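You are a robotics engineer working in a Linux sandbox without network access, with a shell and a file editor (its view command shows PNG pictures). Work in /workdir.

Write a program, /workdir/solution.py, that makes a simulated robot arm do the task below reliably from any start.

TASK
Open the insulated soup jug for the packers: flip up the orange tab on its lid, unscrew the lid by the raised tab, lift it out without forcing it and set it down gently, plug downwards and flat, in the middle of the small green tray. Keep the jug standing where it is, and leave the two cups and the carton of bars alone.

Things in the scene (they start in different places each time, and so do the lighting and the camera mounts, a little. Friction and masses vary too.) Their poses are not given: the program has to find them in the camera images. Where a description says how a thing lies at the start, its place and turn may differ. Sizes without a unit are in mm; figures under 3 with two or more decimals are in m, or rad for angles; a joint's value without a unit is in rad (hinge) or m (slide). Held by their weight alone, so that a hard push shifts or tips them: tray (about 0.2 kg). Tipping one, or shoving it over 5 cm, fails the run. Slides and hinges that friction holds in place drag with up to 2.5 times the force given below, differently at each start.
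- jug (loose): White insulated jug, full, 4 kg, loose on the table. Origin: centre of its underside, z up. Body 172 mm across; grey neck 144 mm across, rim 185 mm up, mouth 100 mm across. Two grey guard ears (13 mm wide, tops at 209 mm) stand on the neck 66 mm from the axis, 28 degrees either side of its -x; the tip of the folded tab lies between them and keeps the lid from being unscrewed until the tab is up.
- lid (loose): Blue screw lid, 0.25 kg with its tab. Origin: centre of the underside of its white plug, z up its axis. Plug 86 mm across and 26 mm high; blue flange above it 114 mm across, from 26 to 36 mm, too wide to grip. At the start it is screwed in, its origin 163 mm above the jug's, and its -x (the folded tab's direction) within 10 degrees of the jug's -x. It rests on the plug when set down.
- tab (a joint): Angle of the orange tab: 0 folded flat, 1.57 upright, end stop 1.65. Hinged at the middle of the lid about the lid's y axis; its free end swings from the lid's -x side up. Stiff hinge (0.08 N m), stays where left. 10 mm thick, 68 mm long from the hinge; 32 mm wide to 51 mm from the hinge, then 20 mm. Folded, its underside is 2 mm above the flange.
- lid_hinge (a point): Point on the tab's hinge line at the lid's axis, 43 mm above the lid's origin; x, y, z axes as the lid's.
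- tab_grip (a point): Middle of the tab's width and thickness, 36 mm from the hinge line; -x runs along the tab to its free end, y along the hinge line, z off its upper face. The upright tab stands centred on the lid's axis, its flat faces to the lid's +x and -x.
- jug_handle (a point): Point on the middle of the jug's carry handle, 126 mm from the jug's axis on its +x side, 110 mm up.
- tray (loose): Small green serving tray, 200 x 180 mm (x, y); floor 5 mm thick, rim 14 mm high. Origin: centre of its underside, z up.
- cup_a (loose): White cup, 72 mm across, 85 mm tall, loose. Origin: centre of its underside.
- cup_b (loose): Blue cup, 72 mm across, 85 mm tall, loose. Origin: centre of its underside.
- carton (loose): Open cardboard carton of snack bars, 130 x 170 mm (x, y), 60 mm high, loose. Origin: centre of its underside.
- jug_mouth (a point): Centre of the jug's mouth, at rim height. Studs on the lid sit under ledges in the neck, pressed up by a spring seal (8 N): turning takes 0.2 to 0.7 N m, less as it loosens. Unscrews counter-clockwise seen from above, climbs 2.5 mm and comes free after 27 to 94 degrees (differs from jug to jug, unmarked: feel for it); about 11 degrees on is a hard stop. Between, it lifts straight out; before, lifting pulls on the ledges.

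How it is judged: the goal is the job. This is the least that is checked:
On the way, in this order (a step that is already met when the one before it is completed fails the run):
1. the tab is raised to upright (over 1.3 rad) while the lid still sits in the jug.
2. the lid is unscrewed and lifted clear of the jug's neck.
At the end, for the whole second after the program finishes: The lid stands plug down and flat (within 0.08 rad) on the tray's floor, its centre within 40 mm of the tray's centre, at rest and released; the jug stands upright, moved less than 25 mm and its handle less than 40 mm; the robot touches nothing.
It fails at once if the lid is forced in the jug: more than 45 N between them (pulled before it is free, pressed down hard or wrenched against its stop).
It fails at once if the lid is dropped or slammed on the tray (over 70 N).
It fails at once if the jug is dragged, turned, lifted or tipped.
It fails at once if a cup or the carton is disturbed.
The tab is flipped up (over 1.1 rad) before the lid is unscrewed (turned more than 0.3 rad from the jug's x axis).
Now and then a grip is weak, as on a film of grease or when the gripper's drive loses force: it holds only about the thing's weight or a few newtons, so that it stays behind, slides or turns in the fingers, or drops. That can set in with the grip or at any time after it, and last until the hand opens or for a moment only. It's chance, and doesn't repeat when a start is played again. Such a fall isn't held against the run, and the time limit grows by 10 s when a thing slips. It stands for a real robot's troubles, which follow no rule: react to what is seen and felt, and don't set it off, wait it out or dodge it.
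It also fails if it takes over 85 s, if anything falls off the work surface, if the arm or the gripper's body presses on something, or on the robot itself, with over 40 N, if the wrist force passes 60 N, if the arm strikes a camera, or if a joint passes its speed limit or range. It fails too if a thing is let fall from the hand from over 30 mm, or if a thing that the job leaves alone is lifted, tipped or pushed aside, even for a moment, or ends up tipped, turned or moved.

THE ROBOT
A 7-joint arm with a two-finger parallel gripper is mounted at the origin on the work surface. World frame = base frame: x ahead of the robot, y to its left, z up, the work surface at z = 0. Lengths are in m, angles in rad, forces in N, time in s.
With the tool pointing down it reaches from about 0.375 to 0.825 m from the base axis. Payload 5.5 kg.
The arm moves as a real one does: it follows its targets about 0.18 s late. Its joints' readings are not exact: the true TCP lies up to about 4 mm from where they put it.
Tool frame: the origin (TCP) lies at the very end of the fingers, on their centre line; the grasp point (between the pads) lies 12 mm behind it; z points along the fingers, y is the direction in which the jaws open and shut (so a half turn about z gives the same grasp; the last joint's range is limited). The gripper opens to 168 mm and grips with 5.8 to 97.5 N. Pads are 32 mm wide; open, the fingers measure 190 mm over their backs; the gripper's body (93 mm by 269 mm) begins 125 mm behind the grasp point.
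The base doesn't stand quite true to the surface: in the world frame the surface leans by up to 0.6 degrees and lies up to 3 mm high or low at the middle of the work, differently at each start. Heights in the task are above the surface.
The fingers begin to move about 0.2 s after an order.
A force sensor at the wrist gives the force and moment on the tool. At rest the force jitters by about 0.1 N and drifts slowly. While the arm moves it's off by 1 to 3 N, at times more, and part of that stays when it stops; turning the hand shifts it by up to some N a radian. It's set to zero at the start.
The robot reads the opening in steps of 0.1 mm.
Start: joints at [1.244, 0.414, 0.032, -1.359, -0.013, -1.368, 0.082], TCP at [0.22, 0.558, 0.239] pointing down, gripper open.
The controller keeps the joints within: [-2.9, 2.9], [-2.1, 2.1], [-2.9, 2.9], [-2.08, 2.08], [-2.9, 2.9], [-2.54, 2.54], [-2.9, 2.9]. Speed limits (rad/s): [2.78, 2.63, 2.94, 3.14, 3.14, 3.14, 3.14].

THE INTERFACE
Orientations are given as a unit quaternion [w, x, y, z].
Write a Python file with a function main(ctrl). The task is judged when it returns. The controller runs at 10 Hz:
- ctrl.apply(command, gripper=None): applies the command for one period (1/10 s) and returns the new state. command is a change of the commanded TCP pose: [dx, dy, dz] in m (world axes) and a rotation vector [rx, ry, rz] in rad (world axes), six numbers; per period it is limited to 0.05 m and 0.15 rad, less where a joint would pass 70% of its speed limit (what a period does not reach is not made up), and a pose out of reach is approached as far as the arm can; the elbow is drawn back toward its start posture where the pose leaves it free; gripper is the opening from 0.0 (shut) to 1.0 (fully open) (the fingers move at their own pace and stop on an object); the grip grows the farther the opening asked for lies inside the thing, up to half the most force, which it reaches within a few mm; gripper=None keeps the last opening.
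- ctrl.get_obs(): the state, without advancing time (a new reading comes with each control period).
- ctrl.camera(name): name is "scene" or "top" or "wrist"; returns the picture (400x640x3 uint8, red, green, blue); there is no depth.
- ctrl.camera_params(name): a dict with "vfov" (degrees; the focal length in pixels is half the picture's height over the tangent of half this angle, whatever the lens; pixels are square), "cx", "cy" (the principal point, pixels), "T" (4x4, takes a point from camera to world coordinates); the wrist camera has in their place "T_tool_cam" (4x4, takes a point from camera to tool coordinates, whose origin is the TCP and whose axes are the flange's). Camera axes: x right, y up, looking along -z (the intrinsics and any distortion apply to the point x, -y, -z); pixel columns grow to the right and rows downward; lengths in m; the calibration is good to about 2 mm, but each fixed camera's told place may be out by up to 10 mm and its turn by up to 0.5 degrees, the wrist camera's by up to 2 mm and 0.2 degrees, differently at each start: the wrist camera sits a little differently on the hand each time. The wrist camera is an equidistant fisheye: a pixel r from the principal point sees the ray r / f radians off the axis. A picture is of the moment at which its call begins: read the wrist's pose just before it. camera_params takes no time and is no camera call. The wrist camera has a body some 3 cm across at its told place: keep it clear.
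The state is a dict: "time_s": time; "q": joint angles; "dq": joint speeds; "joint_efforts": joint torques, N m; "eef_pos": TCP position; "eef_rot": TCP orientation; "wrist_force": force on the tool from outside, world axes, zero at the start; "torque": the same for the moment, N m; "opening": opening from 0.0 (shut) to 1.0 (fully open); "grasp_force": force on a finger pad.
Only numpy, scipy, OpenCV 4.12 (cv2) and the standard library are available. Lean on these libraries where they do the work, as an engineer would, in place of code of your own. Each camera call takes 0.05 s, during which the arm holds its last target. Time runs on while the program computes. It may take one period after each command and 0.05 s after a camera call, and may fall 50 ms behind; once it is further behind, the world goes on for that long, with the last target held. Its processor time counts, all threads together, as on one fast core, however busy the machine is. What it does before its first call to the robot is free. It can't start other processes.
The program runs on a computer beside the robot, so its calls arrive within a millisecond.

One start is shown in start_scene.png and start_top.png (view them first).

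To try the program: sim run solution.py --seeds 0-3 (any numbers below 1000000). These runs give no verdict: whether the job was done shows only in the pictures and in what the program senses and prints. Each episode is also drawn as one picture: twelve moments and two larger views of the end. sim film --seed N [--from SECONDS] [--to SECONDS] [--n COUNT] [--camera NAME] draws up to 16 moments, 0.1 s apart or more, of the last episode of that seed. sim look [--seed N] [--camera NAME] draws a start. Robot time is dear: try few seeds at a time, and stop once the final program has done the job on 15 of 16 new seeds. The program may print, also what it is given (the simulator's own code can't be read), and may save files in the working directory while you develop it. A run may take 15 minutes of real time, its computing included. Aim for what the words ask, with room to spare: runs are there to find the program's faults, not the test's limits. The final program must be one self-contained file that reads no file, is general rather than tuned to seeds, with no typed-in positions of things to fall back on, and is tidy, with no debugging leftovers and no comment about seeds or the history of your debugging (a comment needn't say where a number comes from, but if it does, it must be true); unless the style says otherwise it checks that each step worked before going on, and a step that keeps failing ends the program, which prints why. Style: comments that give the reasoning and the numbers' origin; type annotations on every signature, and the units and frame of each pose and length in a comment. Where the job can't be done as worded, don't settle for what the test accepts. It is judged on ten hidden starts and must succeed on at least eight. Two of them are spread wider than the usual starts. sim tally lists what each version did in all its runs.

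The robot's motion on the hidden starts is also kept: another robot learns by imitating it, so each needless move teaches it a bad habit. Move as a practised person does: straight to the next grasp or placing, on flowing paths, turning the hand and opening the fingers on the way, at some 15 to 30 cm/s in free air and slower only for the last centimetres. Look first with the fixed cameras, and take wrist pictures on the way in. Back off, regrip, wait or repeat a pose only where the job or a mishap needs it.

View /workdir/start_scene.png

View /workdir/start_top.png

```bash
cd /workdir; ls -la; sim --help; sim run --help; sim look --help; sim film --help; python3 -V; nproc
```

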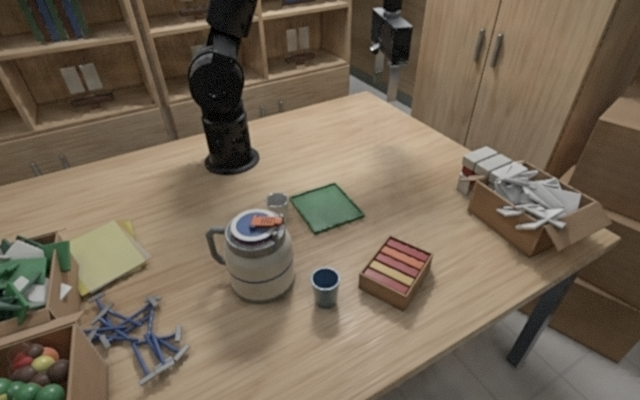

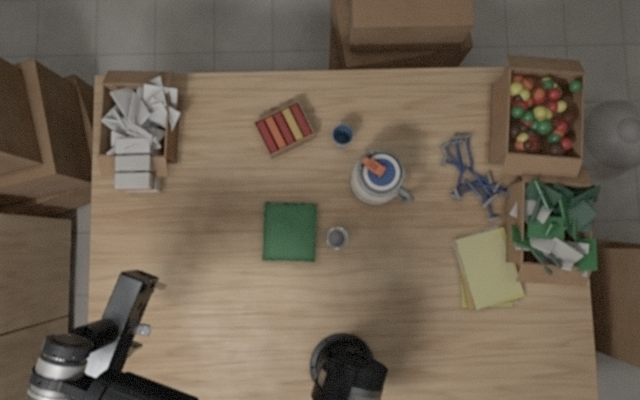

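```text
total 692
drwxr-xr-x  3 agent agent   4096 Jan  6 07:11 .
drwxr-xr-x 23 root  root    4096 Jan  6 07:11 ..
drwxr-xr-x  2 agent agent   4096 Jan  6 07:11 pics
-rw-r--r--  1 agent agent 349051 Jan  1  1970 start_scene.png
-rw-r--r--  1 agent agent 342904 Jan  1  1970 start_top.png
usage: sim [-h] {run,look,film,tally} ...

positional arguments:
  {run,look,film,tally}

options:
  -h, --help            show this help message and exit
usage: sim run [-h] [--seeds SEEDS] [--film] program

positional arguments:
  program

options:
  -h, --help     show this help message and exit
  --seeds SEEDS
  --film
usage: sim look [-h] [--seed SEED] [--camera CAMERA]

options:
  -h, --help       show this help message and exit
  --seed SEED
  --camera CAMERA
usage: sim film [-h] [--seed SEED] [--from START] [--to STOP] [--n N]
                [--camera CAMERA]

options:
  -h, --help       show this help message and exit
  --seed SEED
  --from START
  --to STOP
  --n N
  --camera CAMERA
Python 3.13.15
4
```

```bash
cd /workdir; for s in 0 1 2 3; do sim look --seed $s; done; sim look --seed 0 --camera wrist; ls -R pics; sim tally
```

```text
picture: /workdir/pics/look_1.png
picture: /workdir/pics/look_2.png
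picture: /workdir/pics/look_3.png
picture: /workdir/pics/look_4.png
picture: /workdir/pics/look_5.png
pics:
look_1.png
look_2.png
look_3.png
look_4.png
look_5.png
no runs yet
```

View /workdir/pics/look_1.png

View /workdir/pics/look_2.png

View /workdir/pics/look_5.png

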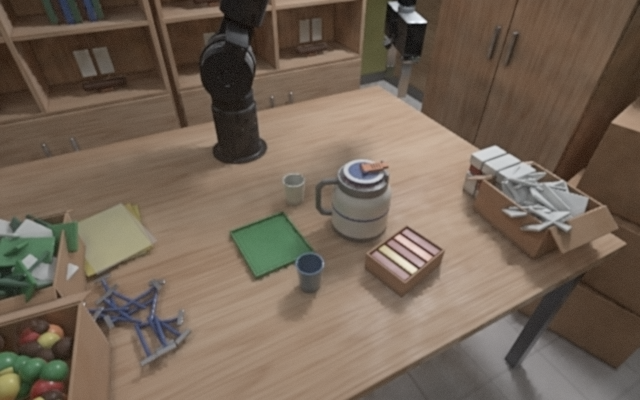

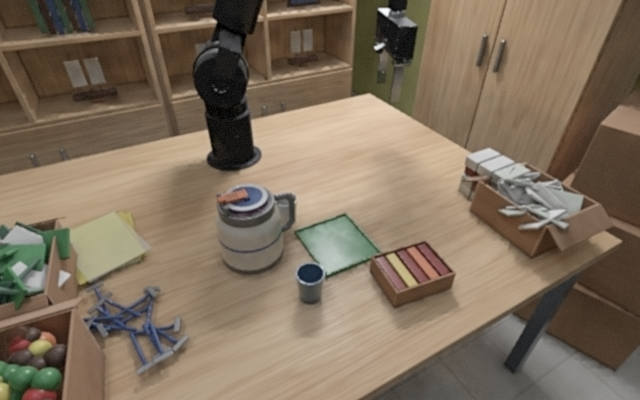

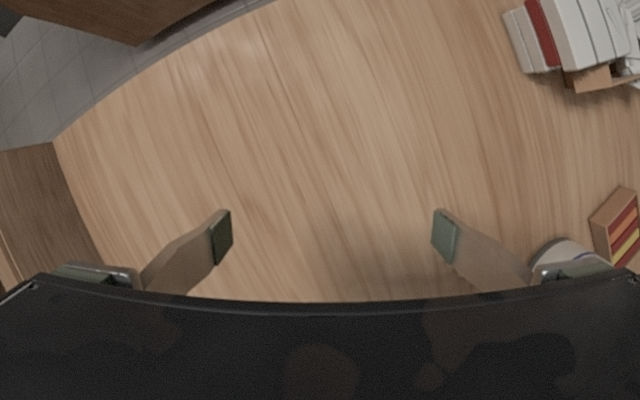

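```bash
cd /workdir; mkdir -p d; cat > dump.py <<'E'
import numpy as np, cv2, pickle, time
def main(ctrl):
    o=ctrl.get_obs(); print(o)
    D={'obs':o}
    for n in ('scene','top','wrist'):
        D[n]=ctrl.camera(n); D[n+'_p']=ctrl.camera_params(n); print(n,D[n+'_p'])
    import glob
    pickle.dump(D,open('d/start_%d.pkl'%(time.time()*1000),'wb'))
E
time sim run dump.py --seeds 0-1; ls d pics
for s in $(seq 0 15); do sim look --seed $s --camera top; done
```

```text
seed 0: ran (1.45 s)
  peaks (forces smoothed over 0.04 s; joint_speed as a share of its limit): {'wrist_N': 0.09, 'joint_speed': 0.0}
  printed:
    {'time_s': 0.0, 'q': array([ 1.2444979 ,  0.4145615 ,  0.03215537, -1.35974988, -0.01312546,
           -1.36840263,  0.08150466]), 'dq': array([-0.00146153, -0.00054427, -0.00123305,  0.00036886,  0.00051263,
            0.00180913,  0.0002523 ]), 'joint_efforts': array([-7.31571373e-02, -8.95220140e+01, -3.65717111e+00,  3.52732828e+01,
           -2.14456064e+00, -4.73049607e-02,  2.05371817e-02]), 'eef_pos': array([0.2200577 , 0.55791761, 0.23800559]), 'eef_rot': array([ 2.49955673e-04,  8.26722945e-01,  5.62609067e-01, -3.85199192e-04]), 'wrist_force': array([0., 0., 0.]), 'torque': array([-0.00221986, -0.00143589, -0.00333903]), 'grasp_force': 0.0, 'opening': 0.9997614503816795}
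    scene {'vfov': 55.97102891291965, 'cx': 318.1942463667854, 'cy': 200.0979740222222, 'T': array([[ 0.46316348, -0.56277446,  0.68466379,  1.28479302],
           [ 0.88621621,  0.28535045, -0.36496021, -0.32585573],
           [ 0.01002117,  0.77579638,  0.63090376,  0.80935592],
           [ 0.        ,  0.        ,  0.        ,  1.        ]])}
    top {'vfov': 44.880225744641976, 'cx': 325.3849361846923, 'cy': 190.95283649272596, 'T': array([[-0.01017859,  0.99247345, -0.12203627,  0.3907739 ],
           [-0.99993637, -0.01069601, -0.00358551,  0.03959167],
           [-0.00486382,  0.12199201,  0.99251917,  1.64685029],
           [ 0.        ,  0.        ,  0.        ,  1.        ]])}
    wrist {'vfov': 65.70646984690485, 'cx': 324.6383299939924, 'cy': 194.51196000686227, 'T_tool_cam': array([[-6.05528471e-04,  9.72509347e-01,  2.32863059e-01,
             8.33604335e-02],
           [ 9.99999812e-01,  5.67336972e-04,  2.30984897e-04,
            -6.17385993e-03],
           [ 9.25231492e-05,  2.32863155e-01, -9.72509508e-01,
            -2.39136188e-01],
           [ 0.00000000e+00,  0.00000000e+00,  0.00000000e+00,
             1.00000000e+00]])}
seed 1: ran (1.45 s)
  peaks (forces smoothed over 0.04 s; joint_speed as a share of its limit): {'wrist_N': 0.09, 'joint_speed': 0.0}
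  printed:
    {'time_s': 0.0, 'q': array([ 1.24450585,  0.41455876,  0.03215251, -1.35975303, -0.01312305,
           -1.36839871,  0.08149886]), 'dq': array([-1.23771626e-03, -7.38262698e-05,  1.53047509e-03,  3.82775334e-04,
            9.82269515e-04,  1.97531378e-03,  2.73053951e-04]), 'joint_efforts': array([-6.25712106e-01, -8.86378820e+01, -3.75806030e+00,  3.54034333e+01,
           -1.74799140e+00,  1.23040284e-02,  2.01568105e-02]), 'eef_pos': array([0.22005383, 0.55791912, 0.23800596]), 'eef_rot': array([ 2.48424216e-04,  8.26719939e-01,  5.62613484e-01, -3.84202477e-04]), 'wrist_force': array([0., 0., 0.]), 'torque': array([ 0.00329498, -0.00753877,  0.00223042]), 'grasp_force': 0.0, 'opening': 0.9997614503816795}
    scene {'vfov': 55.97102891291965, 'cx': 318.1942463667854, 'cy': 200.0979740222222, 'T': array([[ 0.48564351, -0.52945595,  0.69557658,  1.29549202],
           [ 0.87414075,  0.28929285, -0.39011228, -0.34117261],
           [ 0.00532194,  0.79748733,  0.60331222,  0.76079492],
           [ 0.        ,  0.        ,  0.        ,  1.        ]])}
    top {'vfov': 44.880225744641976, 'cx': 325.3849361846923, 'cy': 190.95283649272596, 'T': array([[-0.01995119,  0.99245095, -0.12100854,  0.38180905],
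           [-0.9997809 , -0.02057075, -0.00387277,  0.06175201],
           [-0.00633277,  0.12090476,  0.99264391,  1.6635578 ],
           [ 0.        ,  0.        ,  0.        ,  1.        ]])}
    wrist {'vfov': 65.70646984690485, 'cx': 324.6383299939924, 'cy': 194.51196000686227, 'T_tool_cam': array([[-6.05528471e-04,  9.72509347e-01,  2.32863059e-01,
             8.33601988e-02],
           [ 9.99999812e-01,  5.67336972e-04,  2.30984897e-04,
            -6.17163225e-03],
           [ 9.25231492e-05,  2.32863155e-01, -9.72509508e-01,
            -2.39136678e-01],
           [ 0.00000000e+00,  0.00000000e+00,  0.00000000e+00,
             1.00000000e+00]])}
2 run
d:
start_1799219540268.pkl
start_1799219540413.pkl

pics:
look_1.png
look_2.png
look_3.png
look_4.png
look_5.png
picture: /workdir/pics/look_6.png
picture: /workdir/pics/look_7.png
picture: /workdir/pics/look_8.png
picture: /workdir/pics/look_9.png
picture: /workdir/pics/look_10.png
picture: /workdir/pics/look_11.png
picture: /workdir/pics/look_12.png
picture: /workdir/pics/look_13.png
picture: /workdir/pics/look_14.png
picture: /workdir/pics/look_15.png
picture: /workdir/pics/look_16.png
picture: /workdir/pics/look_17.png
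picture: /workdir/pics/look_18.png
picture: /workdir/pics/look_19.png
picture: /workdir/pics/look_20.png
picture: /workdir/pics/look_21.png

real	0m2.440s
user	0m0.024s
sys	0m0.004s
```

```bash
cd /workdir; python3 -c "
import cv2,numpy as np
im=[cv2.imread(f'pics/look_{i}.png')[40:340,130:530] for i in range(6,22)]
cv2.imwrite('d/m.png',np.vstack([np.hstack(im[i*4:i*4+4]) for i in range(4)]))
a=cv2.imread('pics/look_1.png')[140:260,300:420];b=cv2.imread('pics/look_2.png')[165:285,195:315];c=cv2.imread('start_scene.png')[190:310,195:315]
cv2.imwrite('d/z.png',cv2.resize(np.hstack([a,b,c]),None,fx=4.5,fy=4.5,interpolation=cv2.INTER_CUBIC))
"
```

View /workdir/d/m.png

View /workdir/d/z.png

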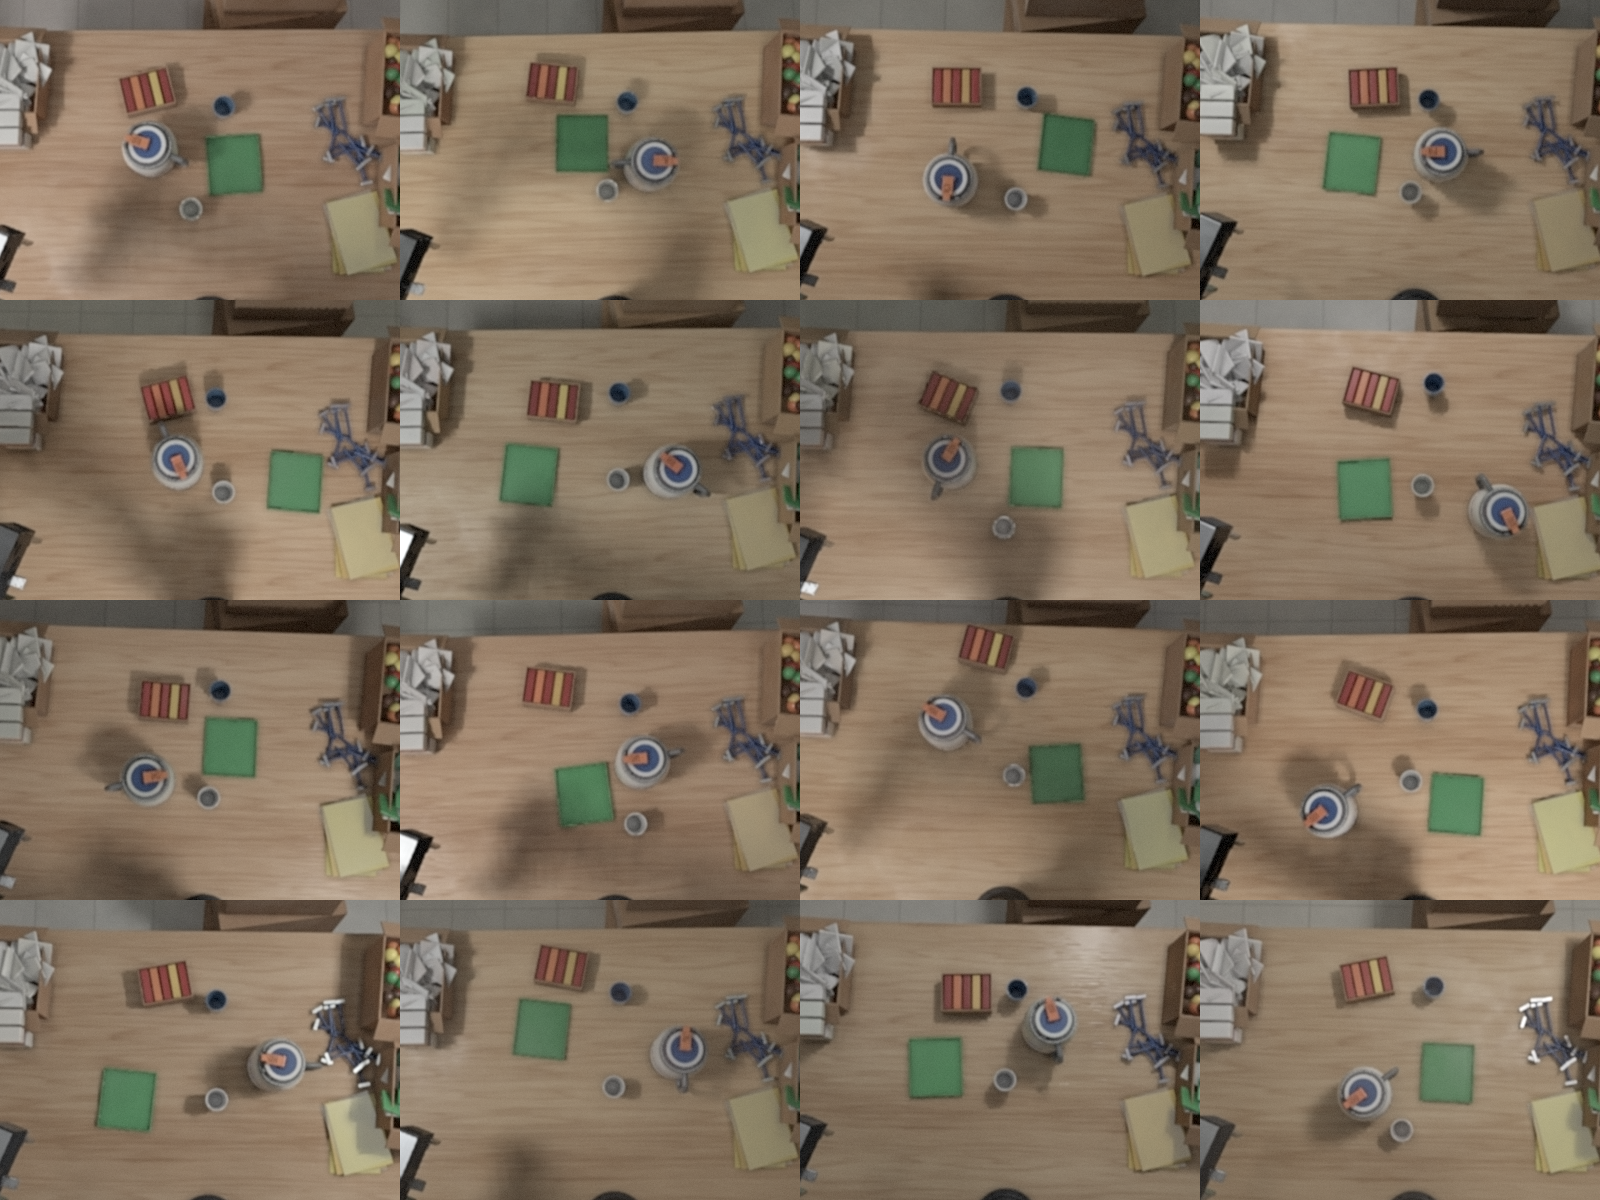

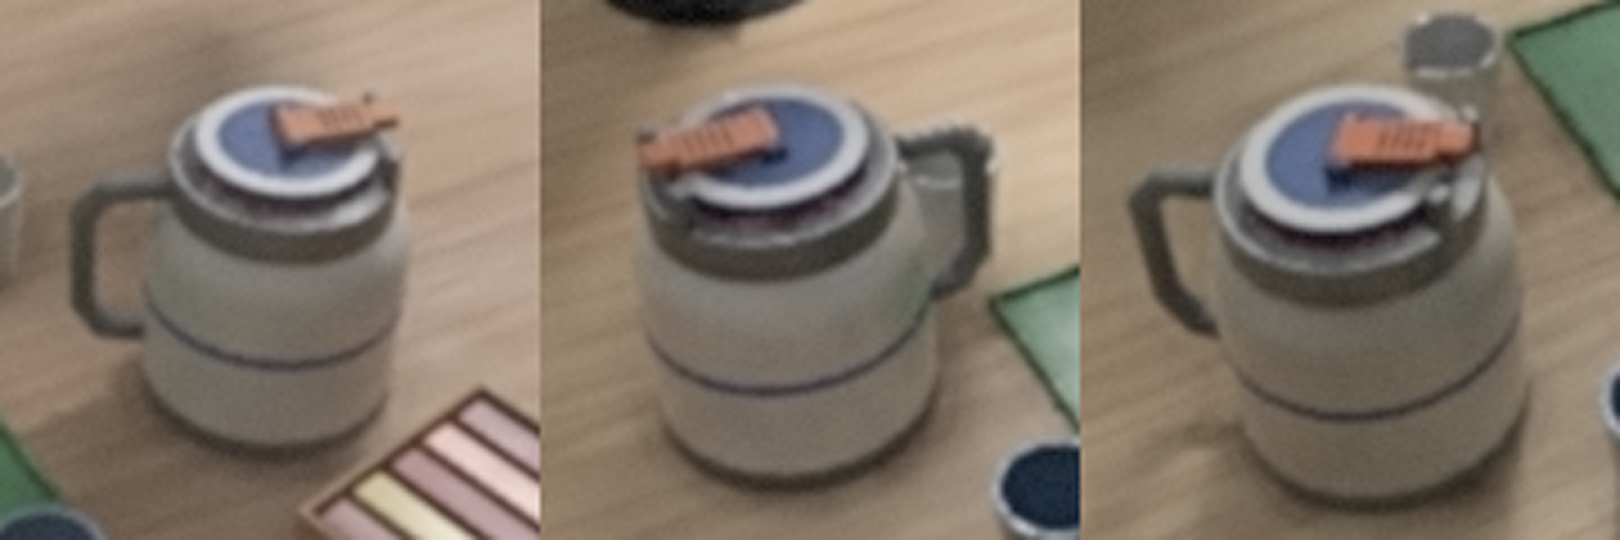

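```bash
cd /workdir; cat > t1.py <<'E'
import cv2,numpy as np,pickle,glob
D=pickle.load(open(sorted(glob.glob('d/start*.pkl'))[0],'rb'))
p=D['top_p']
def project(P,p):
    T=p['T'];c=(P-T[:3,3])@T[:3,:3];f=200/np.tan(np.radians(p['vfov'])/2)
    return np.stack([p['cx']+f*c[...,0]/-c[...,2],p['cy']+f*c[...,1]/c[...,2]],-1)
out=[]
for i in range(6,22):
    im=cv2.imread(f'pics/look_{i}.png')
    f=im.astype(np.float32)
    b=cv2.GaussianBlur(((f[...,0]-f[...,2])/(f.sum(2)+30)),(0,0),4)[60:330,180:490]
    y,x=np.unravel_index(b.argmax(),b.shape);y+=60;x+=180
    out.append(cv2.resize(im[y-32:y+32,x-32:x+32],None,fx=4,fy=4,interpolation=cv2.INTER_CUBIC))
cv2.imwrite('d/m.png',np.vstack([np.hstack(out[i*4:i*4+4]) for i in range(4)]))
E
python3 t1.py
```

View /workdir/d/m.png

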